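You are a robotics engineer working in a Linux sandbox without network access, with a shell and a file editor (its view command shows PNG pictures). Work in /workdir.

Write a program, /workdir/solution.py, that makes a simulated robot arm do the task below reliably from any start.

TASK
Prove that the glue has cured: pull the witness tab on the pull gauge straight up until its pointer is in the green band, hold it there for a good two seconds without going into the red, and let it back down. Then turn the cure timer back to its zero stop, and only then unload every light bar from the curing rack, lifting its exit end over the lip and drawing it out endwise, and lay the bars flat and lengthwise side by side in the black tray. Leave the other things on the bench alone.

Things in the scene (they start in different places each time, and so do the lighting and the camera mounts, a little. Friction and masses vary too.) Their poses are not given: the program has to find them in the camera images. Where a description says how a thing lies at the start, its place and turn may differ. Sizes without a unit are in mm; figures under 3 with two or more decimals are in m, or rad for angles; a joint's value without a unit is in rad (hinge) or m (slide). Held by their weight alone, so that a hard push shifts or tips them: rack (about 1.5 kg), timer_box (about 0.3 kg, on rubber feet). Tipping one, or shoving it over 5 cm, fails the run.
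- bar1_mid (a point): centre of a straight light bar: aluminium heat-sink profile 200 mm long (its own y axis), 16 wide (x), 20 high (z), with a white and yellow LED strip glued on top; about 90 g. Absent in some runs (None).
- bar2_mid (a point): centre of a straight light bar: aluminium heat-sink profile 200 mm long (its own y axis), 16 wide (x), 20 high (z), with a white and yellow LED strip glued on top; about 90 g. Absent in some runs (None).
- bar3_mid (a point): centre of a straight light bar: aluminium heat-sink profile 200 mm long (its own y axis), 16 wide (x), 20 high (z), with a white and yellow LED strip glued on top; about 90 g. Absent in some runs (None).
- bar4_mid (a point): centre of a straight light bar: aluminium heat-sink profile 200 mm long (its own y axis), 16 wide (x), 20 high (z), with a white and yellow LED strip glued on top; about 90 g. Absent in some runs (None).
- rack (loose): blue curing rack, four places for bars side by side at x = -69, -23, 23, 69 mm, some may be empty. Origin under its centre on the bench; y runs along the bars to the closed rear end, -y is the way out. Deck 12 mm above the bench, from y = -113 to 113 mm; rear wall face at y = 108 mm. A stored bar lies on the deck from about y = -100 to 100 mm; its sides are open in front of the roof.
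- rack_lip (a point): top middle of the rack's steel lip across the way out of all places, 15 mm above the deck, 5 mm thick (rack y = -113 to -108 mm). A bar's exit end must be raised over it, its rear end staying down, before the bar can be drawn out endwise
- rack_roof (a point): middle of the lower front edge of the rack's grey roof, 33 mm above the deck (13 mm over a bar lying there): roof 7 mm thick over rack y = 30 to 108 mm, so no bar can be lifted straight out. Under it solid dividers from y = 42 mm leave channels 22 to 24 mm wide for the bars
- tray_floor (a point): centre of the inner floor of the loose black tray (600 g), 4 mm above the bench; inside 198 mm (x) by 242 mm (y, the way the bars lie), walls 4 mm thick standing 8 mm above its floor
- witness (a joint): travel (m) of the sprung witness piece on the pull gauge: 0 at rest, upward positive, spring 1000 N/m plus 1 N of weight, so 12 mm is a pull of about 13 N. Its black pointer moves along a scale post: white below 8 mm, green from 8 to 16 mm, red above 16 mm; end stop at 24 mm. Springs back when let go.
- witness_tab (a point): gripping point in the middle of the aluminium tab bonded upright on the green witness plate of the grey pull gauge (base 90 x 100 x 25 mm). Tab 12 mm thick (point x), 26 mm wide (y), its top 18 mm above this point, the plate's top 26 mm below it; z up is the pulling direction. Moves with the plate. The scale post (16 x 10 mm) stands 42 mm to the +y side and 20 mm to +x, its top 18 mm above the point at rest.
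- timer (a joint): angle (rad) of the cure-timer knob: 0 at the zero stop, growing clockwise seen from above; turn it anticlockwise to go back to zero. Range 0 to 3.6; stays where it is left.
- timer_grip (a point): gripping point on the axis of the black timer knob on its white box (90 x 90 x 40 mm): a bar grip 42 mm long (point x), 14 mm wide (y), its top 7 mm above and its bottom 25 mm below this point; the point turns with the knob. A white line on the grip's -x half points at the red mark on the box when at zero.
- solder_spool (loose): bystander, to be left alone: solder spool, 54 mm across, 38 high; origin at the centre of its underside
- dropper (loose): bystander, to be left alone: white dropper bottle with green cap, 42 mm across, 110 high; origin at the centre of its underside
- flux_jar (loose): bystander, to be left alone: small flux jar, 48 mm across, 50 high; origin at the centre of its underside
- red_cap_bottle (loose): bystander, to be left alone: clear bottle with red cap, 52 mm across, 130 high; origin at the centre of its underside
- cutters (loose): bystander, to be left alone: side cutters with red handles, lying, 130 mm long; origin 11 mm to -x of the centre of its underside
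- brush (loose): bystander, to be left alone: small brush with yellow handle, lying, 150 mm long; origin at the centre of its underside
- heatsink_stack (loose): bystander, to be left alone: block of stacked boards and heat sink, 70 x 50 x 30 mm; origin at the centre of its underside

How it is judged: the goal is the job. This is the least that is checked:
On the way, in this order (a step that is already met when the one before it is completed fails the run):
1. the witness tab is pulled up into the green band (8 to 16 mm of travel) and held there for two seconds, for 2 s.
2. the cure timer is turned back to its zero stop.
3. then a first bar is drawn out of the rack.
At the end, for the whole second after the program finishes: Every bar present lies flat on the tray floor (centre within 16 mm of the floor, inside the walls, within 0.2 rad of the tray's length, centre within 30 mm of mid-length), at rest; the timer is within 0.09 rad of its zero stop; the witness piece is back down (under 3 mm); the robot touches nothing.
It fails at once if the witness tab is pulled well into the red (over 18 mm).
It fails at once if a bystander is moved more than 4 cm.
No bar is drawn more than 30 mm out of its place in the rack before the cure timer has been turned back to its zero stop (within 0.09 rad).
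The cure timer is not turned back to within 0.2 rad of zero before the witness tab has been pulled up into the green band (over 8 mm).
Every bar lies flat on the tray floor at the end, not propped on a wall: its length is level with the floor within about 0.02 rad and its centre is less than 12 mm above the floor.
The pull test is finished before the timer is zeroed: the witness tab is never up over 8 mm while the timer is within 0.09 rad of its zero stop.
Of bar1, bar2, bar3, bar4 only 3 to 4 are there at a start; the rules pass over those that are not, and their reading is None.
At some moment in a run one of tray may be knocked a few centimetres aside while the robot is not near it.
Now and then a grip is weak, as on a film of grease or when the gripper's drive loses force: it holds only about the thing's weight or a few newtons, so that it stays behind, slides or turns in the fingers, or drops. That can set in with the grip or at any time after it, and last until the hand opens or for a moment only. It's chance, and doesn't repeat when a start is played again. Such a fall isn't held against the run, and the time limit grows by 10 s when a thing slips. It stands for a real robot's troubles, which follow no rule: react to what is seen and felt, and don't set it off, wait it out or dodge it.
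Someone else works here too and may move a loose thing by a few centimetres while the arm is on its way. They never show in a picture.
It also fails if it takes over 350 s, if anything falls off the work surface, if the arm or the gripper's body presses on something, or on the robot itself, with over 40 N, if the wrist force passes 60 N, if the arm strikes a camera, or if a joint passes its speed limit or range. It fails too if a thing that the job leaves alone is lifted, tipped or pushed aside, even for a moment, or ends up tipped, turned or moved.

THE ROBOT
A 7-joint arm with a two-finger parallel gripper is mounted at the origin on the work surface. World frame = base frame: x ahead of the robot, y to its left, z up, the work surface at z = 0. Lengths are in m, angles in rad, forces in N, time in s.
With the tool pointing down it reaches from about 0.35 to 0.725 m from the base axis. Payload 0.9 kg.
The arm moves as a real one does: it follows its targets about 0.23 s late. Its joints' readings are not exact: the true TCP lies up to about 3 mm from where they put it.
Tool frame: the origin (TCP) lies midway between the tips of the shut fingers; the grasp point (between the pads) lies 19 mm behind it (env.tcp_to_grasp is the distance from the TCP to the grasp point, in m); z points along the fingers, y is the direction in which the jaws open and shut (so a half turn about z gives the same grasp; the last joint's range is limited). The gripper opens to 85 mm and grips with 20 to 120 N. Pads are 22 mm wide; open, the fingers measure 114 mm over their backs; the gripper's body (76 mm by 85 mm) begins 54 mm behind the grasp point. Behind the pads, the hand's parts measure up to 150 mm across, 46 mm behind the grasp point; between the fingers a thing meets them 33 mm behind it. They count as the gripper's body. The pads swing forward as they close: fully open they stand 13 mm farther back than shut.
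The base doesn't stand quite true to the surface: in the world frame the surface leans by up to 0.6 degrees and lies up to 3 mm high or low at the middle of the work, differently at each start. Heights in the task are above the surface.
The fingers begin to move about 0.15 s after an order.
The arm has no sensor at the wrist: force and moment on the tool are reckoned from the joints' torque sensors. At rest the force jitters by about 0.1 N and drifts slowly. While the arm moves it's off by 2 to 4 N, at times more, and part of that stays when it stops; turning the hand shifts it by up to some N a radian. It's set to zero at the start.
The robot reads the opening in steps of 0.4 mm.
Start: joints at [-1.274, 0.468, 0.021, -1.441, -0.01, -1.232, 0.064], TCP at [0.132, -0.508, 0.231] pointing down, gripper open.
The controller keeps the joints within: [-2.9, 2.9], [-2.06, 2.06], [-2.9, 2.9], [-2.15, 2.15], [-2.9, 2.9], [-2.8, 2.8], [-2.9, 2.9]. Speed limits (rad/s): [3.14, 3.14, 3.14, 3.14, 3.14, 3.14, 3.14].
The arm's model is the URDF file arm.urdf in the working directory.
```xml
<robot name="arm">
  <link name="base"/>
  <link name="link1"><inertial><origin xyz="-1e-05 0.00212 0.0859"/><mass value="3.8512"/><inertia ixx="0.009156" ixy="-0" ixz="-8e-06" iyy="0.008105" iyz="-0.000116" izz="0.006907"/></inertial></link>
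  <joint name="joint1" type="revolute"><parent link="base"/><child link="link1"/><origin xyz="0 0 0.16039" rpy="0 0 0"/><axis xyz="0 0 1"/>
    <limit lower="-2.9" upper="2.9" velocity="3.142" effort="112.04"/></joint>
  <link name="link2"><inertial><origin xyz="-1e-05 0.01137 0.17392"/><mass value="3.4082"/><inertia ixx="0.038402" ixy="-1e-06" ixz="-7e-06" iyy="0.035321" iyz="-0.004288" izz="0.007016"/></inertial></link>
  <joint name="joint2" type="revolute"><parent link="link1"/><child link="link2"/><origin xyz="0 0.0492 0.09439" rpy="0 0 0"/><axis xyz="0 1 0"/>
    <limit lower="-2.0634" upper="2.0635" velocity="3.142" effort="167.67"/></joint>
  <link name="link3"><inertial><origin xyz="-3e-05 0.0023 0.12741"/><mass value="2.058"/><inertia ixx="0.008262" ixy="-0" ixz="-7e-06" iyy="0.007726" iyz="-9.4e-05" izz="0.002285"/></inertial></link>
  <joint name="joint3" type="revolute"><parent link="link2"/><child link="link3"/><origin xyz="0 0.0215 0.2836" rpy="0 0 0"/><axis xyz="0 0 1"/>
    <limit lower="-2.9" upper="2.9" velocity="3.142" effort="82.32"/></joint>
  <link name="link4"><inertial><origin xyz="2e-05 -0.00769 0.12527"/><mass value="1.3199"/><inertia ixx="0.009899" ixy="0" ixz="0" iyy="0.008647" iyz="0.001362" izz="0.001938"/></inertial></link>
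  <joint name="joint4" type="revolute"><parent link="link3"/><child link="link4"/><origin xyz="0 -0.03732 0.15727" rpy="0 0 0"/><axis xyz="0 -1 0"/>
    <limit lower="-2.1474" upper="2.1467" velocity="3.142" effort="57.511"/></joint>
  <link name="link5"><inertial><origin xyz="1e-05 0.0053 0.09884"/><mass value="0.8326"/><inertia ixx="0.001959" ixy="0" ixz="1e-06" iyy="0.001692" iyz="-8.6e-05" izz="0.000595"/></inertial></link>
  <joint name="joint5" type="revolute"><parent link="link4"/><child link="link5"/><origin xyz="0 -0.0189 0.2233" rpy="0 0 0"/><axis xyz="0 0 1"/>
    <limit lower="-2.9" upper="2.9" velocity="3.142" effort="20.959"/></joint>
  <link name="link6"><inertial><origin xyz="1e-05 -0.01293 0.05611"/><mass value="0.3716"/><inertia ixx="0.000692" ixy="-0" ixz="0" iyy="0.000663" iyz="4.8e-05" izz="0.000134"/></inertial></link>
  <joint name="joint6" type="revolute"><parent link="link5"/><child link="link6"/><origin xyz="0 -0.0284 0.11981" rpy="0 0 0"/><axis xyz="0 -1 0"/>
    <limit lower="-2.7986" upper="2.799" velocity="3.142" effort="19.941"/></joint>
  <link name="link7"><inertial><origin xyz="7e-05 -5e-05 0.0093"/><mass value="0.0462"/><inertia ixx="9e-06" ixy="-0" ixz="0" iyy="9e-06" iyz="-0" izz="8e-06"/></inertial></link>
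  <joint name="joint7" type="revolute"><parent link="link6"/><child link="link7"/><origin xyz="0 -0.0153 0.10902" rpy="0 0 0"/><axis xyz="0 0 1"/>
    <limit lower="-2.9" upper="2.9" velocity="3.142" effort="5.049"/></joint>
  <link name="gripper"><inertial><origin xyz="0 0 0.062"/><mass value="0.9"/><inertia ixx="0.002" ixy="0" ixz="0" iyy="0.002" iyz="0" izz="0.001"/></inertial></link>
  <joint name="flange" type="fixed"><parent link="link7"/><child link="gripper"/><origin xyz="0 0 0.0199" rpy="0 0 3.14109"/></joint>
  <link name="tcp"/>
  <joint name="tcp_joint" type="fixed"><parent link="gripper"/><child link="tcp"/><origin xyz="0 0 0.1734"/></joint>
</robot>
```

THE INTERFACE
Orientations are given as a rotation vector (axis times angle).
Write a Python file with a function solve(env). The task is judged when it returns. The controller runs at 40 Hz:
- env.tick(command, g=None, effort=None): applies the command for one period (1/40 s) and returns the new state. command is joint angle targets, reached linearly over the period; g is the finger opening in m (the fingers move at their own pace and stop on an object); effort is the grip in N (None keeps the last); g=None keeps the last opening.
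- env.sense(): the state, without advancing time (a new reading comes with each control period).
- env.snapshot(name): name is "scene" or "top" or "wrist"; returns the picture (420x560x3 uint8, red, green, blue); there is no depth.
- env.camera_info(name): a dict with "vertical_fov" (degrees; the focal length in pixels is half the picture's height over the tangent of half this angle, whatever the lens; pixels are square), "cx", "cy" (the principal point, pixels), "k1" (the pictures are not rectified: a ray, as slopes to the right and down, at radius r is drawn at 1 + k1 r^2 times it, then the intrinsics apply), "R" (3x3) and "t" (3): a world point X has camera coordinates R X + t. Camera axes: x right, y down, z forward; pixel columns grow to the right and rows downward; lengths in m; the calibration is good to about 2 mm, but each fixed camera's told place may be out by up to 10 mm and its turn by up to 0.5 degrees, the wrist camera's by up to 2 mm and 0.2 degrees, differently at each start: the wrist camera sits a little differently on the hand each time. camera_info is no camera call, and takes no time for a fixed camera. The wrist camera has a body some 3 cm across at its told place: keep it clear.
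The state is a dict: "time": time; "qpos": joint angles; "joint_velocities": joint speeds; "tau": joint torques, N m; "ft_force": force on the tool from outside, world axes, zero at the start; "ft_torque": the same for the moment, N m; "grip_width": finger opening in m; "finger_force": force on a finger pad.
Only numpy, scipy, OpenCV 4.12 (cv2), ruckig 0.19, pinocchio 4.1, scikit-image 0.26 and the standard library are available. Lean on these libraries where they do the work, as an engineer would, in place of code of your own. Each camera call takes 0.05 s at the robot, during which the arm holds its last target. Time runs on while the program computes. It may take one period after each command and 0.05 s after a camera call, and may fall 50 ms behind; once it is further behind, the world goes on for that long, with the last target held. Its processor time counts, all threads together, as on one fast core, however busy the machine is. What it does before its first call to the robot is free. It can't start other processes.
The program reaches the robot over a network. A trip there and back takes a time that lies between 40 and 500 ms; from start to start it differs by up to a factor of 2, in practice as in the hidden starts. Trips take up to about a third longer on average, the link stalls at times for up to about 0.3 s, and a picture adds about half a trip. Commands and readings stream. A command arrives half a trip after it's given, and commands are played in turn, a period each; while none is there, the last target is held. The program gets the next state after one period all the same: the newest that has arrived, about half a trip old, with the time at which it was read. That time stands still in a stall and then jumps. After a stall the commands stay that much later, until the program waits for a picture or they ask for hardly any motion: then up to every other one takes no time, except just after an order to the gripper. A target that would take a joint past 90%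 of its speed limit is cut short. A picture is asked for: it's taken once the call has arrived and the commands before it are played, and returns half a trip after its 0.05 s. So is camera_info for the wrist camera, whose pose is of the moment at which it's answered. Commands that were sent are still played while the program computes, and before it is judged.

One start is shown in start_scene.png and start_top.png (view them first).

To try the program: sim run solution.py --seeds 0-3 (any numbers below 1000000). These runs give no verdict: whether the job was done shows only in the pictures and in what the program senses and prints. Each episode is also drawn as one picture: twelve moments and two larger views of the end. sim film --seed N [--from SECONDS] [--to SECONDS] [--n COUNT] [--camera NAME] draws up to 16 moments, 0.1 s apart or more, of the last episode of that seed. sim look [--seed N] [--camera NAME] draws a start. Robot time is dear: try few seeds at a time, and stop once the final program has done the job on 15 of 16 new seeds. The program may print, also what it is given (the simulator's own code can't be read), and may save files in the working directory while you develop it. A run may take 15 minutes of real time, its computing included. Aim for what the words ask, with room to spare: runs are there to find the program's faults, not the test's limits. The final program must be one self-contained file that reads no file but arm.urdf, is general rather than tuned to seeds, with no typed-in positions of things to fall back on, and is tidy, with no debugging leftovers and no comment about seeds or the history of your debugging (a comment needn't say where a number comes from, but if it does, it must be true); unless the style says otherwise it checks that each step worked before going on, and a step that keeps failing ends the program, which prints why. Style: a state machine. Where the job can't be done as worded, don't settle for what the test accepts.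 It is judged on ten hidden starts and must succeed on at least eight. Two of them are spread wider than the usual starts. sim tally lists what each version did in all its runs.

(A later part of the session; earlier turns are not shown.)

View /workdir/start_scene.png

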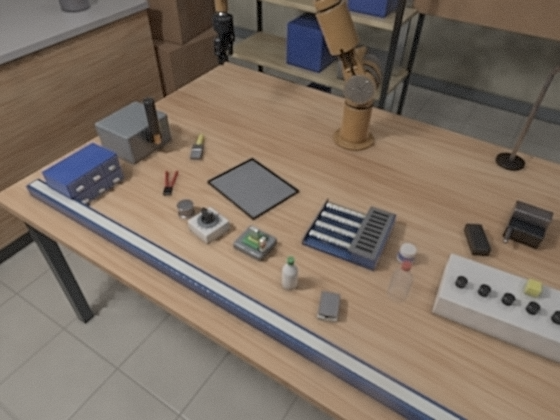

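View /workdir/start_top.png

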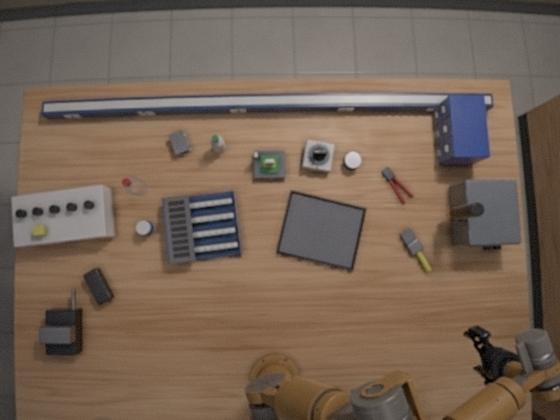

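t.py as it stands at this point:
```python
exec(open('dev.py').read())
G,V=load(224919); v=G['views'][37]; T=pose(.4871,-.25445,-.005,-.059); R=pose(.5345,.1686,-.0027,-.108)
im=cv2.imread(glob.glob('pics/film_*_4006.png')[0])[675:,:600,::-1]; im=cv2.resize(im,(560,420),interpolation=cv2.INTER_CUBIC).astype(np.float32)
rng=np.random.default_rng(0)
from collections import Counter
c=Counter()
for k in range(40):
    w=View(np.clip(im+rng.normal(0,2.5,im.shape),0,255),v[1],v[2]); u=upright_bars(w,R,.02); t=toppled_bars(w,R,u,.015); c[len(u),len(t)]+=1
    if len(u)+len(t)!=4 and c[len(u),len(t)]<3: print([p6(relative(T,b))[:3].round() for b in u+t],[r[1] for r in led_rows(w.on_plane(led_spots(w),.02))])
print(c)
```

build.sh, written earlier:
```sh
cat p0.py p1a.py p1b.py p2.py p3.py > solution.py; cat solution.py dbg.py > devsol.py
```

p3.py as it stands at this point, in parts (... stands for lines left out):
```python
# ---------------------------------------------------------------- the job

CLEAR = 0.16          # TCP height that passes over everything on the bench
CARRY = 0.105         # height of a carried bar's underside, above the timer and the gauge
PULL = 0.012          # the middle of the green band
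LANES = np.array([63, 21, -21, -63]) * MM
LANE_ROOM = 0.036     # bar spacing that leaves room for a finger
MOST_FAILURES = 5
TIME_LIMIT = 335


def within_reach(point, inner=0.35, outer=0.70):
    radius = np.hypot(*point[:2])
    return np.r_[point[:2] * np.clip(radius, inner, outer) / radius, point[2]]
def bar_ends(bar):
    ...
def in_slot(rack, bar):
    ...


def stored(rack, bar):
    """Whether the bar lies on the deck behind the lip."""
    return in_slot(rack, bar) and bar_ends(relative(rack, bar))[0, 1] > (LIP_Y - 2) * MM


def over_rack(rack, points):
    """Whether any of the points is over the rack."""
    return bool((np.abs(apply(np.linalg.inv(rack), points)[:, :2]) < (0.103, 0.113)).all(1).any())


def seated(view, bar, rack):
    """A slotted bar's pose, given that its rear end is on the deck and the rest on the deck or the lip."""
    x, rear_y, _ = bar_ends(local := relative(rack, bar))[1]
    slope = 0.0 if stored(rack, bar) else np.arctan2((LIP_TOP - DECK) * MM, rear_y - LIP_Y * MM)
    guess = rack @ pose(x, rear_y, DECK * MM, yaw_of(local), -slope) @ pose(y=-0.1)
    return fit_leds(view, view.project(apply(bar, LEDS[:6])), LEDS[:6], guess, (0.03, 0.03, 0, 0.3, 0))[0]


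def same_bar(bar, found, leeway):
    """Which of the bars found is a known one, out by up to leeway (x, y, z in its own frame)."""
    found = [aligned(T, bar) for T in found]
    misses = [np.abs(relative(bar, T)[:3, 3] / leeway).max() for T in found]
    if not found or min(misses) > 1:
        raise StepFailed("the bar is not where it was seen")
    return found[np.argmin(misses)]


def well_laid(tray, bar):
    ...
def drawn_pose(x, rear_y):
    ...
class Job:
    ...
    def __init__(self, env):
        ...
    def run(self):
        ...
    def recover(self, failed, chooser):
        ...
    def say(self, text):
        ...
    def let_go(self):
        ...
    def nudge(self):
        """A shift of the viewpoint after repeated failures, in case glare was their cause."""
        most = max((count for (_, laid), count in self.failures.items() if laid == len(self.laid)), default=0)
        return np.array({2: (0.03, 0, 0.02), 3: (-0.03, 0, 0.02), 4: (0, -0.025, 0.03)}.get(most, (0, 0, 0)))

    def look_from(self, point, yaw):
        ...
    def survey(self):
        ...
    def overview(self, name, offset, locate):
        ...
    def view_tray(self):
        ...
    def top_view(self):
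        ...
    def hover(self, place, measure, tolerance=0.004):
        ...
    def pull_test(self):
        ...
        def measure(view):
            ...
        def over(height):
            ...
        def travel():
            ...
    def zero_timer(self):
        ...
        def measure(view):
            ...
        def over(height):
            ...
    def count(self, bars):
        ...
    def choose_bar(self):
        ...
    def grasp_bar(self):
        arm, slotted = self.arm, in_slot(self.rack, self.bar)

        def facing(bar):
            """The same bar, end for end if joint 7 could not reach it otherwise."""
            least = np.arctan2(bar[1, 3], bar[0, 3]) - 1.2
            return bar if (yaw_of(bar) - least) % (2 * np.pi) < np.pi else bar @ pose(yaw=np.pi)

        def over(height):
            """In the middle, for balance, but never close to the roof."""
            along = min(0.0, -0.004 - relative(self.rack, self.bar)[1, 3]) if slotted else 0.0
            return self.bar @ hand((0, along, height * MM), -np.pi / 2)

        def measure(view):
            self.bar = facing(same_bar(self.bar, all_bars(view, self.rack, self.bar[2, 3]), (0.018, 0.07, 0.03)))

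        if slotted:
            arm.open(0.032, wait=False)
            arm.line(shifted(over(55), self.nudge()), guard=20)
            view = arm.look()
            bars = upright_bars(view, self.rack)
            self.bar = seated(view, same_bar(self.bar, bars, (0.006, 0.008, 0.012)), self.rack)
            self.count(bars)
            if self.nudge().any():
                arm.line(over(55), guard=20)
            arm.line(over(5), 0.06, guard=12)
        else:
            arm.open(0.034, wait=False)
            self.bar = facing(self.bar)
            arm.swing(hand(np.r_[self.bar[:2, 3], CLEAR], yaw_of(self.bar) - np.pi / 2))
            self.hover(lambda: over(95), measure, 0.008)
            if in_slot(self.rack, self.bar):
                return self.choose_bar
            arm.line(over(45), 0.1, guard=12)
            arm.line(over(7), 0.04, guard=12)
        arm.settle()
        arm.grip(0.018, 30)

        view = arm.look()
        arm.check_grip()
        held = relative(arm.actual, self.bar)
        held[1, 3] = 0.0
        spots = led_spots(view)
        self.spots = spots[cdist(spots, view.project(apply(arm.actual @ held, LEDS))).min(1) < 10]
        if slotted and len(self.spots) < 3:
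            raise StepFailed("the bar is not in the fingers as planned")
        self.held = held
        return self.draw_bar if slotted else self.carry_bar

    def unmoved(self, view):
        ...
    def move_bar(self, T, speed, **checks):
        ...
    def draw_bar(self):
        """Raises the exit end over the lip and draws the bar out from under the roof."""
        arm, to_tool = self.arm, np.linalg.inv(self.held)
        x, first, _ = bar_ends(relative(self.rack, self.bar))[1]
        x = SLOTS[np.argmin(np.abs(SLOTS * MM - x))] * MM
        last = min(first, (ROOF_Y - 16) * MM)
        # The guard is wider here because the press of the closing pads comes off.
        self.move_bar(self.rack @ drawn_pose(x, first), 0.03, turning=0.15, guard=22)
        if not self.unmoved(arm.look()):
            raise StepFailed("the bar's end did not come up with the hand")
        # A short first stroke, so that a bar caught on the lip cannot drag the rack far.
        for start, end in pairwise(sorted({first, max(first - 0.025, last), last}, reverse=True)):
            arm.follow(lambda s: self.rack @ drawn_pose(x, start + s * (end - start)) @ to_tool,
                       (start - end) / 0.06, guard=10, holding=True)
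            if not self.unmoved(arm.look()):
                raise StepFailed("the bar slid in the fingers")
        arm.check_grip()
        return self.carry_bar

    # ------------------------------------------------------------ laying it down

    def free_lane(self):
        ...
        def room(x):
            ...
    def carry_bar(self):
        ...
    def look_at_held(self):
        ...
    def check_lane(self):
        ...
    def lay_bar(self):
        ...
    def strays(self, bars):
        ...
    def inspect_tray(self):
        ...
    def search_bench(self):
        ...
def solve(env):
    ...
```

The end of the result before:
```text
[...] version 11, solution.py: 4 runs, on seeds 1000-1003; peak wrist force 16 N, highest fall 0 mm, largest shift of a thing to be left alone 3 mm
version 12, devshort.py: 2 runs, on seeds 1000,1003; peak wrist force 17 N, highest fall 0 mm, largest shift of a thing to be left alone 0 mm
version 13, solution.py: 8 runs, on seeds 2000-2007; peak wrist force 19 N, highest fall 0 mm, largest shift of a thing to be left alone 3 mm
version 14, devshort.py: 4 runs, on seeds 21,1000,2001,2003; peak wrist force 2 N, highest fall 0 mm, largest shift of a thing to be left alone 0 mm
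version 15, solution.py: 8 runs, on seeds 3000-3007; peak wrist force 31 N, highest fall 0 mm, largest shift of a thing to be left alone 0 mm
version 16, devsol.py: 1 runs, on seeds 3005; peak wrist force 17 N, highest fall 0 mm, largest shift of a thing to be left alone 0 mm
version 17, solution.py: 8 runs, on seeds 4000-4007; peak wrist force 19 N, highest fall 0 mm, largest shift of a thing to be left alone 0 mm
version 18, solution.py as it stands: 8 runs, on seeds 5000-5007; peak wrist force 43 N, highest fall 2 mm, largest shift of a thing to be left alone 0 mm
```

```bash
cd /workdir && grep -h -A4 -E "view [0-9]+ (grasp_bar|draw_bar)" d/run_586220.txt | head -70; cat > t.py <<'E'
exec(open('dev.py').read())
import re
G,V=load(586220)
ids=[int(m.group(1)) for l in G['text'] if (m:=re.search(r'view (\d+) (grasp_bar|draw_bar)',l))]
grid([V[i].image[...,::-1].astype(np.uint8) for i in ids[:5]+ids[-4:]],3)
E
python t.py
```

View /workdir/m.png

```text
  43.2 view 11 grasp_bar F [ 0.299 -0.015  0.473] w 0.032 ff 0.0
  43.2    bar [68.735  0.074 12.918 -0.003  0.012 -0.   ] z 14.4
  43.2    bar [22.572  2.377 12.404 -0.007  0.02   0.   ] z 13.9
  43.2    bar [-24.001  -0.353  11.578   0.005  -0.011   0.   ] z 13.1
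  44.4 move [566. 179.  19.] guard 12 max dF 2.7
  46.5 view 12 grasp_bar F [ 0.316 -1.365  5.755] w 0.0152 ff 33.5
  47.4 move [566. 179.  30.] guard 12 max dF 8.3
  48.2 view 13 draw_bar F [ 0.882 -0.526 -2.412] w 0.0152 ff 32.5
  50.0 move [556.  93.  37.] guard 12 max dF 2.8
  50.7 view 14 draw_bar F [ 0.805  0.448 -3.102] w 0.0152 ff 32.5
  51.5 move [556.  92.  95.] guard 15 max dF 1.5
  52.7 move [ 496. -135.   95.] guard 20 max dF 2.4
  53.7 view 15 lay_bar F [-0.232  0.142 -2.378] w 0.0152 ff 32.5
  53.7   tray [ 440.987 -170.261   -0.617    0.078    0.       0.   ] 0.5
--
  61.3 view 17 grasp_bar F [ 1.877 -1.308 -0.071] w 0.032 ff 0.0
  61.3    bar [22.552  1.825 12.358 -0.003  0.013  0.   ] z 14.2
  61.3    bar [-23.525   0.078  12.492  -0.007   0.018  -0.   ] z 14.3
  61.3    bar [-69.717  -2.121  12.288  -0.008   0.016  -0.   ] z 14.1
  62.5 move [520. 184.  19.] guard 12 max dF 3.6
  64.4 view 18 grasp_bar F [ 0.163 -0.48   7.397] w 0.0152 ff 33.2
  65.3 move [521. 185.  30.] guard 12 max dF 10.0
  66.1 view 19 draw_bar F [ 1.275 -1.697 -2.226] w 0.0152 ff 32.2
  68.0 move [510.  97.  37.] guard 12 max dF 3.8
  68.7 view 20 draw_bar F [ 0.643 -0.822 -2.641] w 0.0152 ff 32.2
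  69.4 move [510.  96.  95.] guard 15 max dF 2.8
  70.9 move [ 463. -186.   95.] guard 20 max dF 3.9
  71.8 view 21 lay_bar F [ 0.619  0.405 -2.047] w 0.0152 ff 32.2
  71.8   tray [ 441.993 -175.613   -0.489    0.079    0.       0.   ] 0.75
--
  79.7 view 23 grasp_bar F [ 1.714 -0.57   0.653] w 0.032 ff 0.0
  79.7    bar [-23.502  -0.131  12.433  -0.004   0.016  -0.   ] z 14.3
  79.7    bar [-69.494  -2.356  12.893  -0.007   0.015  -0.   ] z 14.8
  80.9 move [475. 190.  19.] guard 12 max dF 2.7
  82.7 view 24 grasp_bar F [-0.425  1.074  9.746] w 0.0152 ff 33.0
  83.9 move [475. 190.  23.] guard 12 max dF 13.3
  83.9 SAY draw_bar failed: the hand met something in its way
  85.8 move [475. 190. 120.] guard None max dF 4.0
  87.2 view 25 look_from F [-0.569  0.126 -1.274] w 0.032 ff 0.0
--
  89.0 view 26 grasp_bar F [-0.089  0.359  0.568] w 0.032 ff 0.0
  89.0    bar [-23.4     0.285  12.442  -0.001   0.018   0.   ] z 14.3
  89.0    bar [-70.351  -3.802  10.923   0.011  -0.042   0.   ] z 12.8
  90.2 move [475. 189.  19.] guard 12 max dF 2.2
  92.1 view 27 grasp_bar F [-0.974  0.393  0.031] w 0.016 ff 6.5
  93.0 move [475. 190.  30.] guard 12 max dF 2.6
  94.0 view 28 draw_bar F [ 0.417 -0.723 -1.57 ] w 0.015600000000000001 ff 6.4
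  94.0 SAY draw_bar failed: the bar's end did not come up with the hand
  95.5 move [475. 190. 120.] guard None max dF 2.6
  96.9 view 29 look_from F [-0.087  0.937 -1.356] w 0.032 ff 0.0
  96.9   rack [498.675 190.64    2.087  -0.12    0.      0.   ] 0.82
--
  98.8 view 30 grasp_bar F [ 1.293  1.214 -0.17 ] w 0.032 ff 0.0
  98.8    bar [-70.242  -3.843  11.097   0.01   -0.047   0.   ] z 13.2
  98.8    bar [-22.949   0.736  12.204   0.002   0.015   0.   ] z 14.3
 100.0 move [475. 189.  19.] guard 12 max dF 3.3
 101.8 view 31 grasp_bar F [0.145 0.351 7.846] w 0.0152 ff 33.0
 102.7 move [475. 190.  30.] guard 12 max dF 11.5
 103.6 view 32 draw_bar F [-0.432 -0.488 -3.543] w 0.0152 ff 31.9
 105.4 move [465. 103.  38.] guard 12 max dF 3.7
 106.2 view 33 draw_bar F [ 1.165  1.854 -2.207] w 0.0152 ff 31.9
 106.9 move [465. 103.  95.] guard 15 max dF 2.9
 108.4 move [ 422. -194.   95.] guard 20 max dF 4.1
 109.4 view 34 lay_bar F [-0.13   1.217 -2.697] w 0.0152 ff 31.9
 109.4   tray [ 442.356 -175.687   -0.11     0.078    0.       0.   ] 0.71
--
 117.1 view 36 grasp_bar F [0.389 0.859 0.246] w 0.032 ff 0.0
 117.1    bar [-69.354  -3.883  12.347  -0.006  -0.031   0.   ] z 14.0
 118.3 move [429. 195.  19.] guard 12 max dF 2.5
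 120.1 view 37 grasp_bar F [-0.486 -1.047  8.821] w 0.0152 ff 32.6
```

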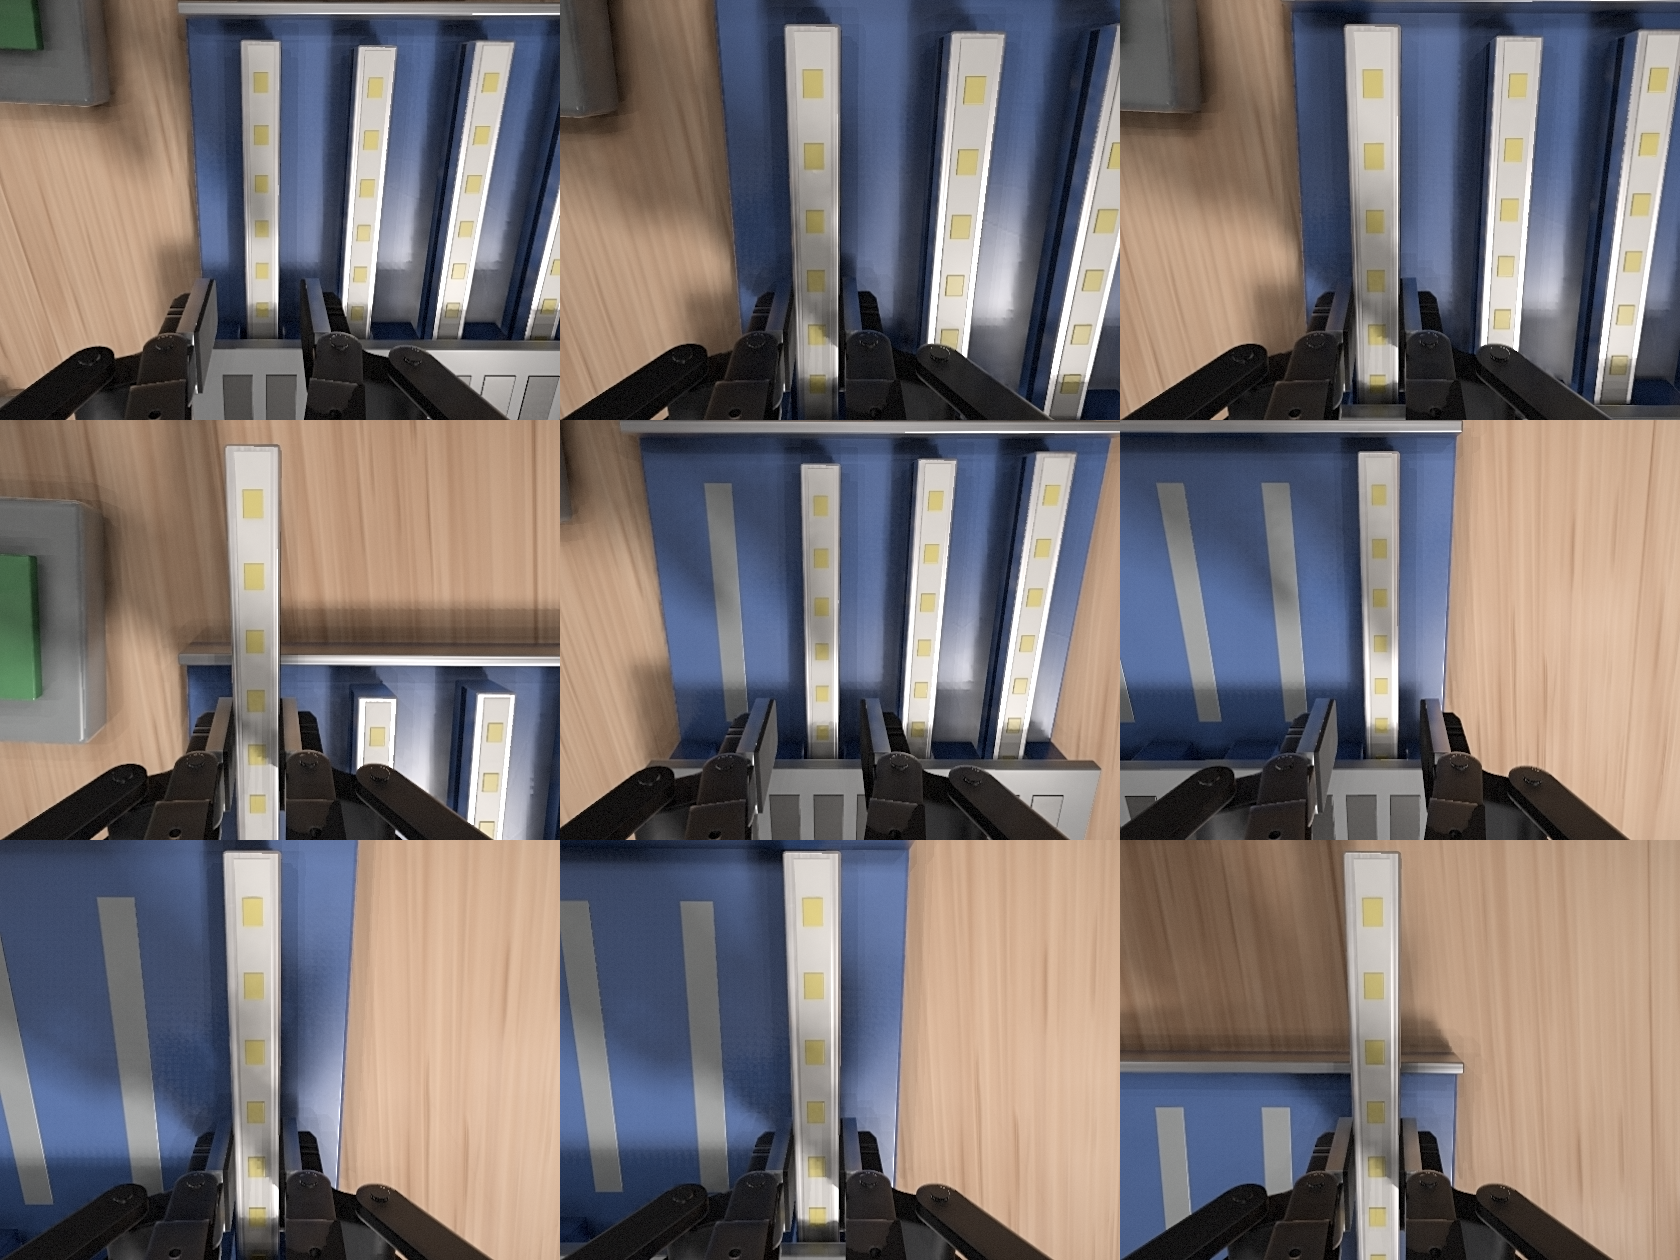

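```bash
cd /workdir && python - <<'E'
s=open('p3.py').read()
s=s.replace('''    """Whether the bar lies on the deck behind the lip."""
    return in_slot(rack, bar) and bar_ends(relative(rack, bar))[0, 1] > (LIP_Y - 2) * MM
''','''    """Whether the bar lies flat on the deck, not on the lip: told by its height amid the LEDs in sight."""
    return in_slot(rack, bar) and apply(relative(rack, bar), (0, -0.03, 0))[2] < (DECK + 5) * MM
''')
s=s.replace('''def same_bar(''','''def dragged(view, rack):
    """Whether the blue deck shows where there should be bare bench, just beyond the lip."""
    strip = np.array([[(x, LIP_Y - beyond, DECK) for x in range(-96, 97, 4)] for beyond in (13, 16)]) * MM
    warmth = features(view.sample(view.project(apply(rack, strip))))[..., 1]
    return np.sum(warmth < -0.35) > 0.3 * np.isfinite(warmth).sum()


def same_bar(''',1)
old=s[s.index("        # A short first stroke"):s.index("        arm.check_grip()\n        return self.carry_bar")]
new='''        # A short first stroke, so that a bar caught on the lip cannot drag the rack far.
        past_lip = max(min(first, 0.2 + LIP_Y * MM) - 0.022, last)
        for start, end in pairwise(sorted({first, past_lip, last}, reverse=True)):
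            arm.follow(lambda s: self.rack @ drawn_pose(x, start + s * (end - start)) @ to_tool,
                       (start - end) / 0.06, guard=8, holding=True)
            view = arm.look()
            if dragged(view, self.rack):
                raise StepFailed("the rack came along with the bar")
            if not self.unmoved(view):
                raise StepFailed("the bar slid in the fingers")
'''
s=s.replace(old,new)
s=s.replace("MOST_FAILURES = 5","MOST_FAILURES = 7")
s=s.replace('''        return np.array({2: (0.03, 0, 0.02), 3: (-0.03, 0, 0.02), 4: (0, -0.025, 0.03)}.get(most, (0, 0, 0)))''',
'''        shifts = np.array([(0, 0, 0), (0.03, 0, 0.02), (-0.03, 0, 0.02), (0, -0.025, 0.03)])
        return shifts[max(most - 1, 0) % len(shifts)]''')
open('p3.py','w').write(s)
E
sh build.sh; cat > t.py <<'E'
exec(open('dev.py').read())
import re
for n in (586220,790703,515926,381951,748426,224919,11904,474894):
    G,V=load(n); rack=None; out=[]; hs=[]; fl=False
    for l in G['text']:
        if m:=re.search(r' rack \[(.*)\]',l):
            p=np.array(m.group(1).split(),float); rack=pose(*p[:3]*MM,p[3])
        if m:=re.search(r'view (\d+) (\w+)',l):
            fl=m.group(2)=='grasp_bar'
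            if m.group(2)=='draw_bar' and int(m.group(1))<len(V):
                v=V[int(m.group(1))]
                r=[]
                for d in (0,-22):
                    strip = np.array([[(x, LIP_Y - b-d, DECK) for x in range(-96, 97, 4)] for b in (13, 16)]) * MM
                    w=features(v.sample(v.project(apply(rack, strip))))[..., 1]
                    r.append(f"{np.sum(w<-.35)}/{np.isfinite(w).sum()}")
                out.append(' '.join(r))
        if fl and (m:=re.search(r'   bar \[(.*)\]',l)):
            p=np.array(m.group(1).split(),float); hs.append(round(apply(pose(*p[:3],*p[3:]),(0,-30,0))[2],1))
    print(n,out,'\n  ',np.array(hs))
E
python t.py; ls; sim --help
```

```text
586220 ['0/0 40/70', '0/79 45/80', '0/0 66/94', '0/98 60/98', '0/0 68/86', '0/0 64/86', '0/94 69/94', '0/0 50/62', '0/70 59/72'] 
   [12.6 11.8 11.9 12.  12.  11.8 12.  12.4 11.9 12.2 12.5 11.8 13.3]
790703 ['0/0 40/70', '0/79 64/80', '0/0 54/94', '0/98 67/98', '0/0 63/86', '0/92 46/94', '0/0 50/62', '0/70 20/72'] 
   [12.  11.4 12.  18.5 12.2 12.2 10.9 12.7 10.7 17.3 11.5]
515926 ['0/0 19/72', '0/0 14/72', '0/80 62/80', '0/0 16/94', '0/98 79/98', '0/0 23/85', '0/92 79/94', '0/0 22/62', '0/70 58/70'] 
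   [12.2 12.5 12.4 12.1 12.8 12.  12.2 12.6 13.  12.8 13.2 12.6]
381951 ['0/0 40/72', '0/80 70/80', '0/0 55/94', '0/98 66/98', '0/98 70/98', '0/0 54/85', '0/92 47/94', '0/0 39/62', '0/70 25/70'] 
   [12.2 11.8 11.5 12.1 11.5 11.6 24.  13.9 10.7 11.2 11.2 11.5]
748426 ['0/0 33/72', '0/80 16/82', '0/0 69/94', '0/98 43/98', '0/0 42/62', '0/70 57/70'] 
   [11.5 11.9 13.1 12.5 13.4]
224919 ['0/0 40/72', '0/79 65/80', '0/0 63/94', '0/98 82/98', '0/0 62/86', '0/94 61/94', '0/0 49/62', '0/70 49/72'] 
   [13.6 13.6 13.6 13.2 13.4 13.8 13.7 13.6 13.6]
11904 ['0/0 14/72', '0/80 64/81', '0/0 43/94', '0/98 67/98', '0/0 47/63', '0/70 58/72'] 
   [12.1 12.1 11.5 12.2 12.9]
474894 ['0/0 45/70', '0/72 48/74', '0/79 65/80', '0/0 57/94', '0/94 47/96', '0/98 62/98', '0/0 49/86', '0/86 39/88', '0/92 39/94'] 
   [12.4 12.5 12.1 12.3 12.1 12.7]
arm.urdf
build.sh
d
dbg.py
dev.py
devinj.py
devinj0.py
devinj1.py
devshort.py
devsol.py
e0.py
e1.py
e2.py
e2b.py
ends.py
inj1.py
injc.py
m.png
m2.png
o.txt
o0.txt
o1.txt
p0.py
p1a.py
p1b.py
p1b_old.txt
p2.py
p3.py
p_view.py
pics
solution.py
start_scene.png
start_top.png
t.py
t2.py
t3.py
t4.py
usage: sim [-h] {run,look,film,tally} ...

positional arguments:
  {run,look,film,tally}

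options:
  -h, --help            show this help message and exit
```

```bash
cd /workdir && grep -A4 -E "view [0-9]+ grasp_bar" d/run_790703.txt | grep -E "bar" | head -30; python - <<'E'
s=open('p3.py').read()
s=s.replace("np.sum(warmth < -0.35) > 0.3 *","np.sum(warmth < -0.25) > 0.15 *")
old=s[s.index('    """Whether the bar lies flat on the deck, not'):s.index("def over_rack")]
s=s.replace(old,'''    """Whether the bar lies flat on the deck, not on the lip. With its end at the lip, its height tells."""
    end, amid_leds = apply(relative(rack, bar), [(0, -0.1, 0), (0, -0.03, 0)]) / MM
    return in_slot(rack, bar) and (end[1] > LIP_Y + 4 or amid_leds[2] < DECK + 5)


''')
open('p3.py','w').write(s)
E
sh build.sh; sed -i 's/w<-.35/w<-.25/' t.py; python t.py | grep '/'
cat > injd.py <<'E'

# ---- injected faults at the lip (development only)
_survey=Job.survey
def survey(j): _survey(j); j.arm.swing(hand(within_reach(np.r_[j.tray[:2,3],.2]),-1.57)); return j.choose_bar
Job.survey=survey
_draw=Job.draw_bar; N=[0]; _stored=stored
def draw_bar(j):
    global stored
    N[0]+=1; a=j.arm
    x,first,_=bar_ends(relative(j.rack,j.bar))[1]
    stored=_stored
    if N[0] in (1,4):    # leave it flat against the lip
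        j.move_bar(j.rack@pose(x,-.0075,.0135),.02); a.settle()
        if N[0]==1: stored=lambda *a:False
        raise StepFailed('INJECTED flat at lip')
    if N[0]==6:    # leave it just on the lip
        j.move_bar(j.rack@drawn_pose(x,first),.03); j.move_bar(j.rack@drawn_pose(x,.088),.03); a.settle()
        raise StepFailed('INJECTED on lip')
    return _draw(j)
Job.draw_bar=draw_bar
E
cat devsol.py injd.py > devinj0.py; sim run devinj0.py --seeds 5006
```

```text
   7.5 view 1 grasp_bar F [-0.656 -1.907 -1.814] w 0.032 ff 0.0
   7.5    bar [68.435 -1.224 12.587 -0.002  0.021  0.   ] z 8.3
   7.5    bar [-23.967  -1.891  11.595  -0.004   0.005   0.   ] z 7.3
   7.5    bar [22.327 -0.829 12.367 -0.005  0.012  0.   ] z 8.0
  10.6 view 2 grasp_bar F [-1.291 -0.775  6.358] w 0.0152 ff 32.5
  12.5 view 3 draw_bar F [ 0.057 -0.769 -3.612] w 0.0152 ff 31.5
  14.9 view 4 draw_bar F [-1.478 -0.236 -3.225] w 0.0152 ff 31.5
  24.5 view 7 grasp_bar F [-0.495 -0.147 -1.115] w 0.036000000000000004 ff 0.0
  24.5    bar [  69.057 -188.972   21.112   -0.06     0.087    0.   ] z 16.8
  24.5 SAY grasp_bar failed: the bar is not where it was seen
  29.2 view 9 grasp_bar F [-0.132 -0.241 -1.467] w 0.032 ff 0.0
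  29.2    bar [-23.975  -3.313  11.224   0.006  -0.033   0.   ] z 6.9
  29.2    bar [22.354 -1.165 12.774 -0.003  0.018  0.   ] z 8.5
  29.2    bar [-69.938   0.541  11.34   -0.009   0.016   0.   ] z 7.0
  32.4 view 10 grasp_bar F [-0.18  -0.461  7.523] w 0.0152 ff 32.6
  34.3 view 11 draw_bar F [ 0.094  0.007 -4.006] w 0.0152 ff 31.4
  36.9 view 12 draw_bar F [ 0.081 -0.603 -2.844] w 0.0152 ff 31.4
  48.3 view 15 grasp_bar F [ 0.379 -0.504 -1.762] w 0.032 ff 0.0
  48.3    bar [-23.835  -3.767  11.606  -0.006  -0.035   0.   ] z 7.5
  48.3    bar [-70.068   0.284  11.134  -0.007   0.015   0.   ] z 7.0
  51.5 view 16 grasp_bar F [-0.382 -1.306  6.049] w 0.0152 ff 32.3
  53.3 view 17 draw_bar F [-0.446 -1.854 -3.082] w 0.0152 ff 31.1
  55.9 view 18 draw_bar F [-1.638 -0.601 -1.941] w 0.0152 ff 31.1
  65.2 view 21 grasp_bar F [-1.429 -1.634 -0.522] w 0.036000000000000004 ff 0.0
  65.2    bar [  57.372 -190.966   20.101   -0.204    0.093    0.   ] z 16.0
  65.2 SAY grasp_bar failed: the bar is not where it was seen
  70.1 view 23 grasp_bar F [ 0.304 -0.592 -1.333] w 0.032 ff 0.0
  70.1    bar [-69.513   0.085  11.978  -0.005   0.016  -0.   ] z 7.7
  73.4 view 24 grasp_bar F [-1.939 -0.849 10.204] w 0.0152 ff 32.4
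  75.3 view 25 draw_bar F [ 0.406 -1.552 -2.936] w 0.0152 ff 30.9
586220 ['0/0 43/70', '0/79 69/80', '0/0 68/94', '0/98 84/98', '0/0 68/86', '0/0 66/86', '0/94 84/94', '0/0 50/62', '0/70 60/72'] 
790703 ['0/0 40/70', '0/79 70/80', '0/0 60/94', '0/98 78/98', '0/0 64/86', '0/92 60/94', '0/0 52/62', '0/70 32/72'] 
515926 ['0/0 44/72', '0/0 41/72', '0/80 70/80', '0/0 63/94', '0/98 83/98', '0/0 65/85', '0/92 84/94', '0/0 50/62', '0/70 58/70'] 
381951 ['0/0 40/72', '0/80 70/80', '0/0 62/94', '0/98 80/98', '0/98 80/98', '0/0 64/85', '0/92 62/94', '0/0 50/62', '0/70 35/70'] 
748426 ['0/0 52/72', '0/80 22/82', '0/0 74/94', '0/98 52/98', '0/0 50/62', '0/70 58/70'] 
224919 ['0/0 40/72', '0/79 68/80', '0/0 65/94', '0/98 84/98', '0/0 64/86', '0/94 81/94', '0/0 52/62', '0/70 61/72'] 
11904 ['0/0 32/72', '0/80 71/81', '0/0 69/94', '0/98 81/98', '0/0 51/63', '0/70 60/72'] 
474894 ['0/0 48/70', '0/72 55/74', '0/79 70/80', '0/0 73/94', '0/94 70/96', '0/98 76/98', '0/0 75/86', '0/86 54/88', '0/92 47/94'] 
seed 5006: ran (157.02 s, 2.13 s of it while the program computed)
  peaks (forces smoothed over 0.04 s; joint_speed as a share of its limit): {'wrist_N': 11.43, 'joint_speed': 0.4}
  printed:
      13.4 s  draw_bar failed: INJECTED flat at lip
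      26.6 s  draw_bar failed: the rack came along with the bar
      34.8 s  grasp_bar failed: the grip is weak, 7 N
      52.4 s  the tray is not seen where it was; looking from higher up
      62.3 s  bar 1 of 4 is put down
      73.3 s  draw_bar failed: INJECTED flat at lip
      97.2 s  bar 2 of 4 is put down
     106.9 s  draw_bar failed: INJECTED on lip
     128.2 s  bar 3 of 4 is put down
     150.3 s  bar 4 of 4 is put down
     155.4 s  4 of 4 bars lie well in the tray
     155.4 s  job done
    d/run_473013
seed 5006 drawn, picture: /workdir/pics/film_91_5006.png
1 run
```

```bash
cd /workdir && grep -E "rack|SAY|guard 8|guard 22" d/run_473013.txt | head -70; ls pics | tail -60
```

View /workdir/pics/film_91_5006.png

```text
   5.2   rack [534.508 190.533  -5.243  -0.018   0.      0.   ] 0.79
  13.4 SAY draw_bar failed: INJECTED flat at lip
  18.6   rack [534.502 190.161  -4.989  -0.018   0.      0.   ] 0.75
  24.3 move [603. 182.  23.] guard 22 max dF 0.3
  25.8 move [603. 160.  25.] guard 8 max dF 1.2
  26.6 SAY draw_bar failed: the rack came along with the bar
  29.6   rack [533.117 177.93   -5.32   -0.068   0.      0.   ] 0.76
  34.8 SAY grasp_bar failed: the grip is weak, 7 N
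  37.8   rack [533.278 177.82   -4.926  -0.069   0.      0.   ] 0.68
  44.5 move [602. 166.  23.] guard 22 max dF 8.9
  46.0 move [600. 144.  25.] guard 8 max dF 1.7
  48.0 move [596.  89.  29.] guard 8 max dF 3.7
  49.9 move [596.  89. 110.] guard 22 max dF 3.2
  52.4 SAY the tray is not seen where it was; looking from higher up
  56.0 move [ 482. -120.  110.] guard 22 max dF 3.2
  62.3 SAY bar 1 of 4 is put down
  65.1   rack [533.439 177.915  -5.114  -0.068   0.      0.   ] 0.72
  73.3 SAY draw_bar failed: INJECTED flat at lip
  78.3   rack [533.429 177.772  -4.959  -0.068   0.      0.   ] 0.72
  84.5 move [556. 173.  23.] guard 22 max dF 10.3
  86.1 move [554. 148.  25.] guard 8 max dF 2.8
  88.3 move [551.  93.  29.] guard 8 max dF 3.9
  90.1 move [551.  92. 110.] guard 22 max dF 2.3
  97.2 SAY bar 2 of 4 is put down
 100.2   rack [533.437 177.854  -5.179  -0.069   0.      0.   ] 0.72
 106.9 SAY draw_bar failed: INJECTED on lip
 110.0   rack [533.653 177.758  -5.038  -0.068   0.      0.   ] 0.73
 115.5 move [510. 169.  23.] guard 22 max dF 1.0
 117.0 move [508. 147.  25.] guard 8 max dF 2.8
 119.0 move [505.  96.  29.] guard 8 max dF 3.0
 120.8 move [505.  95. 110.] guard 22 max dF 3.0
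 128.2 SAY bar 3 of 4 is put down
 131.1   rack [533.438 177.953  -5.267  -0.068   0.      0.   ] 0.72
 137.3 move [464. 180.  23.] guard 22 max dF 9.6
 138.9 move [463. 153.  24.] guard 8 max dF 4.0
 141.0 move [459.  99.  29.] guard 8 max dF 2.3
 142.9 move [459.  98. 110.] guard 22 max dF 3.0
 150.3 SAY bar 4 of 4 is put down
 153.3   rack [533.422 177.805  -5.202  -0.069   0.      0.   ] 0.72
 155.4 SAY 4 of 4 bars lie well in the tray
 155.4 SAY job done
film_46_2.png
film_46_4.png
film_47_7.png
film_51_1000.png
film_51_1001.png
film_51_1002.png
film_51_1003.png
film_53_1000.png
film_53_1003.png
film_61_2000.png
film_61_2001.png
film_61_2002.png
film_61_2003.png
film_61_2004.png
film_61_2005.png
film_61_2006.png
film_61_2007.png
film_65_1000.png
film_65_2001.png
film_65_2003.png
film_65_21.png
film_73_3000.png
film_73_3001.png
film_73_3002.png
film_73_3003.png
film_73_3004.png
film_73_3005.png
film_73_3006.png
film_73_3007.png
film_74_3005.png
film_82_4000.png
film_82_4001.png
film_82_4002.png
film_82_4003.png
film_82_4004.png
film_82_4005.png
film_82_4006.png
film_82_4007.png
film_90_5000.png
film_90_5001.png
film_90_5002.png
film_90_5003.png
film_90_5004.png
film_90_5005.png
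film_90_5006.png
film_90_5007.png
film_91_5006.png
look_1.png
look_2.png
look_3.png
look_4.png
look_5.png
look_6.png
look_7.png
look_8.png
part_0_2003.png
part_1_2004.png
part_2_5006.png
part_3_5006.png
part_4_5006.png
```

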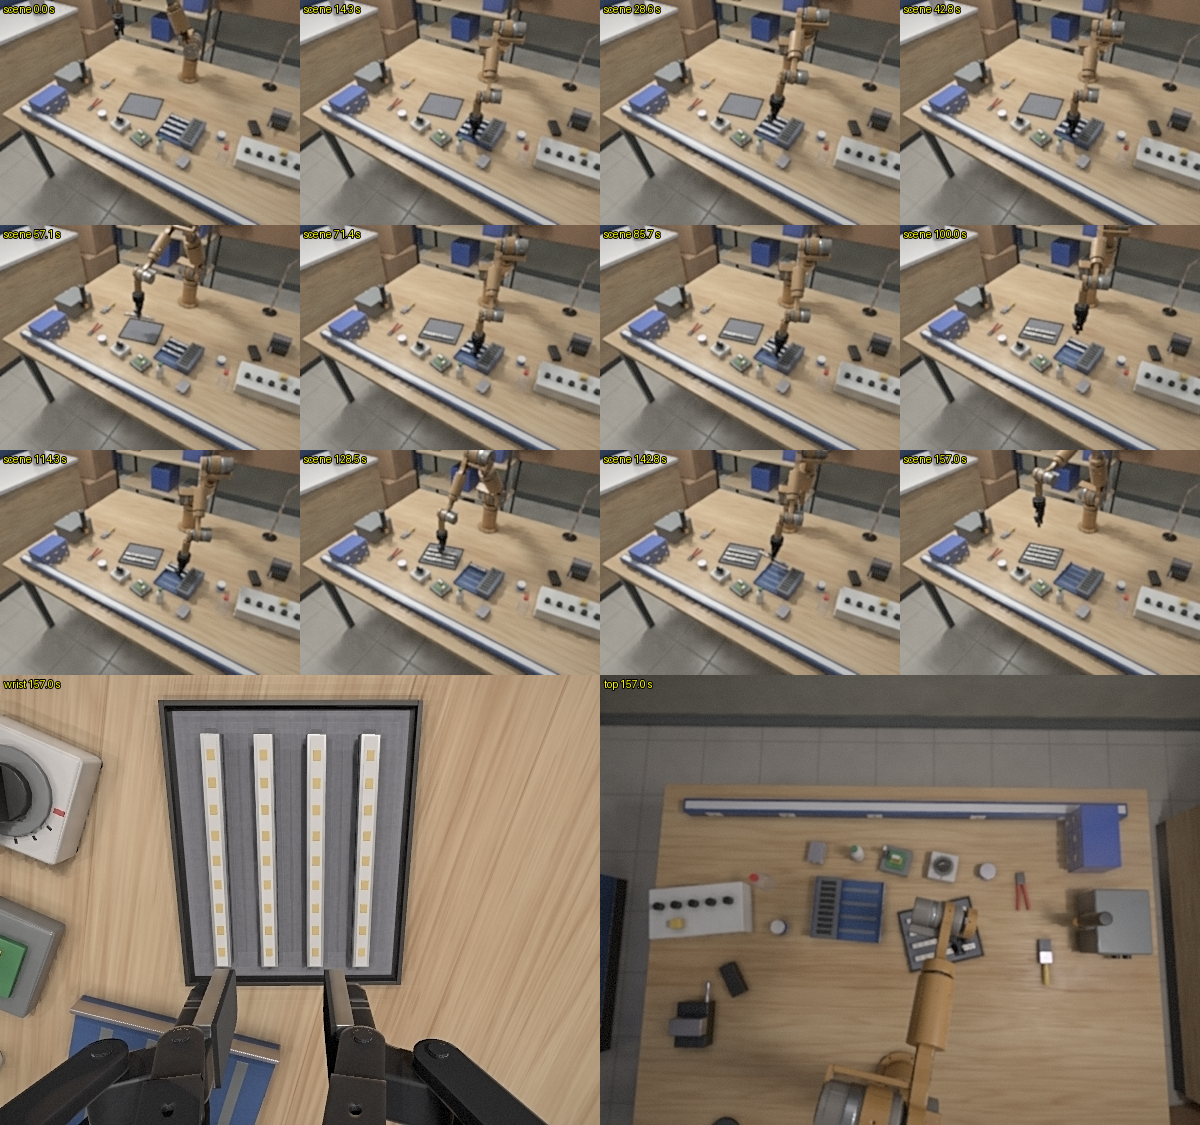

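```bash
cd /workdir && for s in 1 2 4; do sim run devsol.py --seeds $s; sim tally | tail -1; done
```

```text
seed 1: ran (121.57 s, 1.92 s of it while the program computed)
  peaks (forces smoothed over 0.04 s; joint_speed as a share of its limit): {'wrist_N': 15.17, 'joint_speed': 0.54}; upsets: ['tray knocked at 39.8 s']
  printed:
      18.4 s  witness held at 10.9 mm, 21.0 N
      28.2 s  turning the timer back from 2.47 rad
      34.6 s  timer at 0.004 rad
      51.2 s  the tray is not seen where it was; looking from higher up
      61.5 s  bar 1 of 3 is put down
      83.1 s  bar 2 of 3 is put down
      93.0 s  draw_bar failed: the bar's end did not come up with the hand
     114.2 s  bar 3 of 3 is put down
     120.0 s  3 of 3 bars lie well in the tray
     120.0 s  job done
    d/run_811757
seed 1 drawn, picture: /workdir/pics/film_92_1.png
1 run
The program as it stands hasn't run.
seed 2: ran (138.15 s, 2.14 s of it while the program computed)
  peaks (forces smoothed over 0.04 s; joint_speed as a share of its limit): {'wrist_N': 18.13, 'joint_speed': 0.54}; upsets: ['tray knocked at 47.2 s', 'tray was moved 19 mm at 53.0 s']
  printed:
      21.4 s  witness held at 12.2 mm, 17.5 N
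      31.6 s  turning the timer back from 1.65 rad
      37.2 s  timer at -0.001 rad
      54.4 s  the tray is not seen where it was; looking from higher up
      65.1 s  bar 1 of 4 is put down
      86.7 s  bar 2 of 4 is put down
     108.7 s  bar 3 of 4 is put down
     131.0 s  bar 4 of 4 is put down
     136.4 s  4 of 4 bars lie well in the tray
     136.4 s  job done
    d/run_400890
seed 2 drawn, picture: /workdir/pics/film_93_2.png
1 run
The program as it stands hasn't run.
seed 4: ran (101.55 s, 1.71 s of it while the program computed)
  peaks (forces smoothed over 0.04 s; joint_speed as a share of its limit): {'wrist_N': 15.43, 'joint_speed': 0.53}
  printed:
      17.5 s  witness held at 11.3 mm, 17.7 N
      27.0 s  turning the timer back from 2.49 rad
      33.4 s  timer at -0.002 rad
      54.4 s  bar 1 of 3 is put down
      74.7 s  bar 2 of 3 is put down
      95.0 s  bar 3 of 3 is put down
     100.0 s  3 of 3 bars lie well in the tray
     100.0 s  job done
    d/run_616269
seed 4 drawn, picture: /workdir/pics/film_94_4.png
1 run
The program as it stands hasn't run.
```

```bash
cd /workdir && sim tally | tail -4; grep -E "timer|gauge" d/run_811757.txt d/run_400890.txt d/run_616269.txt d/run_586220.txt d/run_515926.txt d/run_224919.txt d/run_11904.txt| grep '\['
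```

```text
version 18, solution.py: 8 runs, on seeds 5000-5007; peak wrist force 43 N, highest fall 2 mm, largest shift of a thing to be left alone 0 mm
version 19, devinj0.py: 1 runs, on seeds 5006; peak wrist force 11 N, highest fall 1 mm, largest shift of a thing to be left alone 0 mm
version 20, devsol.py: 3 runs, on seeds 1-2,4; peak wrist force 18 N, highest fall 0 mm, largest shift of a thing to be left alone 3 mm
The program as it stands hasn't run.
d/run_811757.txt:   3.7   gauge [ 663.407 -195.318   -4.036   -0.114    0.       0.   ] 0.81
d/run_811757.txt:   4.9   gauge [ 663.658 -195.34    -5.338   -0.114    0.       0.   ] 0.81
d/run_811757.txt:   6.3   gauge [ 663.128 -195.673   -4.147   -0.116    0.       0.   ] 0.84
d/run_811757.txt:  23.5   timer [638.72   52.203  -2.321  -0.067   0.      0.   ] 1.0
d/run_811757.txt:  23.5   timer [638.719  52.203  -2.32   -0.067   0.      0.   ] 1.0
d/run_811757.txt:  25.7   timer [638.619  51.531  -2.502  -0.069   0.      0.   ] 0.93
d/run_811757.txt:  34.6 view 9 zero_timer F [0.824 3.327 0.933] w 0.05 ff 0.0
d/run_811757.txt:  34.6   timer [638.695  51.946  -1.409  -0.059   0.      0.   ] 0.86
d/run_400890.txt:   4.5   gauge [695.19  -19.615  -1.688  -0.333   0.      0.   ] 0.8
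d/run_400890.txt:   6.1   gauge [695.067 -20.163  -2.604  -0.333   0.      0.   ] 0.87
d/run_400890.txt:  26.9   timer [ 660.567 -204.424   -3.009    0.075    0.       0.   ] 0.95
d/run_400890.txt:  26.9   timer [ 660.567 -204.429   -2.995    0.075    0.       0.   ] 0.95
d/run_400890.txt:  29.0   timer [ 660.458 -204.554   -2.659    0.075    0.       0.   ] 0.91
d/run_400890.txt:  37.2 view 9 zero_timer F [ 0.61   0.934 -0.503] w 0.05 ff 0.0
d/run_400890.txt:  37.2   timer [ 660.909 -204.385   -2.921    0.088    0.       0.   ] 0.91
d/run_616269.txt:   3.9   gauge [ 678.097 -133.282    1.228    0.014    0.       0.   ] 0.84
d/run_616269.txt:   5.4   gauge [ 677.943 -133.476   -0.969    0.013    0.       0.   ] 0.85
d/run_616269.txt:  22.5   timer [692.844  65.304   0.396  -0.156   0.      0.   ] 0.95
d/run_616269.txt:  22.5   timer [692.844  65.304   0.397  -0.156   0.      0.   ] 0.95
d/run_616269.txt:  24.6   timer [692.539  64.459   0.438  -0.155   0.      0.   ] 0.91
d/run_616269.txt:  33.4 view 8 zero_timer F [ 3.753  0.743 -1.307] w 0.05 ff 0.0
d/run_616269.txt:  33.4   timer [692.608  64.984   1.497  -0.144   0.      0.   ] 0.85
d/run_586220.txt:   4.2   gauge [665.712  46.63   -0.738  -0.157   0.      0.   ] 0.78
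d/run_586220.txt:   5.7   gauge [665.317  45.705  -0.18   -0.157   0.      0.   ] 0.77
d/run_586220.txt:  28.4   timer [ 663.259 -129.779    0.037   -0.276    0.       0.   ] 0.94
d/run_586220.txt:  30.4   timer [ 662.863 -129.745    0.442   -0.276    0.       0.   ] 0.93
d/run_586220.txt:  38.4 view 9 zero_timer F [-2.742 -1.626 -1.275] w 0.05 ff 0.0
d/run_586220.txt:  38.4   timer [ 663.175 -129.333    0.973   -0.258    0.       0.   ] 0.91
d/run_224919.txt:   4.5   gauge [695.198 -19.68   -1.652  -0.335   0.      0.   ] 0.83
d/run_224919.txt:   6.2   gauge [695.06  -20.167  -2.575  -0.334   0.      0.   ] 0.88
d/run_224919.txt:  24.1   timer [ 660.556 -204.322   -3.145    0.075    0.       0.   ] 0.95
d/run_224919.txt:  24.1   timer [ 660.556 -204.323   -3.14     0.075    0.       0.   ] 0.95
d/run_224919.txt:  26.0   timer [ 660.452 -204.55    -2.646    0.075    0.       0.   ] 0.91
d/run_224919.txt:  34.5 view 8 zero_timer F [ 1.079  0.253 -1.504] w 0.05 ff 0.0
d/run_224919.txt:  34.5   timer [ 660.876 -204.606   -2.801    0.093    0.       0.   ] 0.91
d/run_11904.txt:   3.9   gauge [ 678.039 -133.354    1.619    0.014    0.       0.   ] 0.84
d/run_11904.txt:   5.4   gauge [ 677.933 -133.405   -0.981    0.014    0.       0.   ] 0.84
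d/run_11904.txt:  22.3   timer [692.833  65.332   0.466  -0.156   0.      0.   ] 0.95
d/run_11904.txt:  22.3   timer [692.832  65.333   0.467  -0.156   0.      0.   ] 0.95
d/run_11904.txt:  25.4   timer [692.171  64.498   0.94   -0.155   0.      0.   ] 0.95
d/run_11904.txt:  34.4 view 8 zero_timer F [ 2.975  3.982 -0.134] w 0.05 ff 0.0
d/run_11904.txt:  34.4   timer [692.412  64.3     0.459  -0.155   0.      0.   ] 0.91
d/run_11904.txt:  37.8   timer [692.165  64.888   1.087  -0.159   0.      0.   ] 0.9
d/run_11904.txt:  43.1 view 10 zero_timer F [ 4.694  0.392 -0.563] w 0.05 ff 0.0
d/run_11904.txt:  43.1   timer [692.192  65.181   1.363  -0.135   0.      0.   ] 0.87
```

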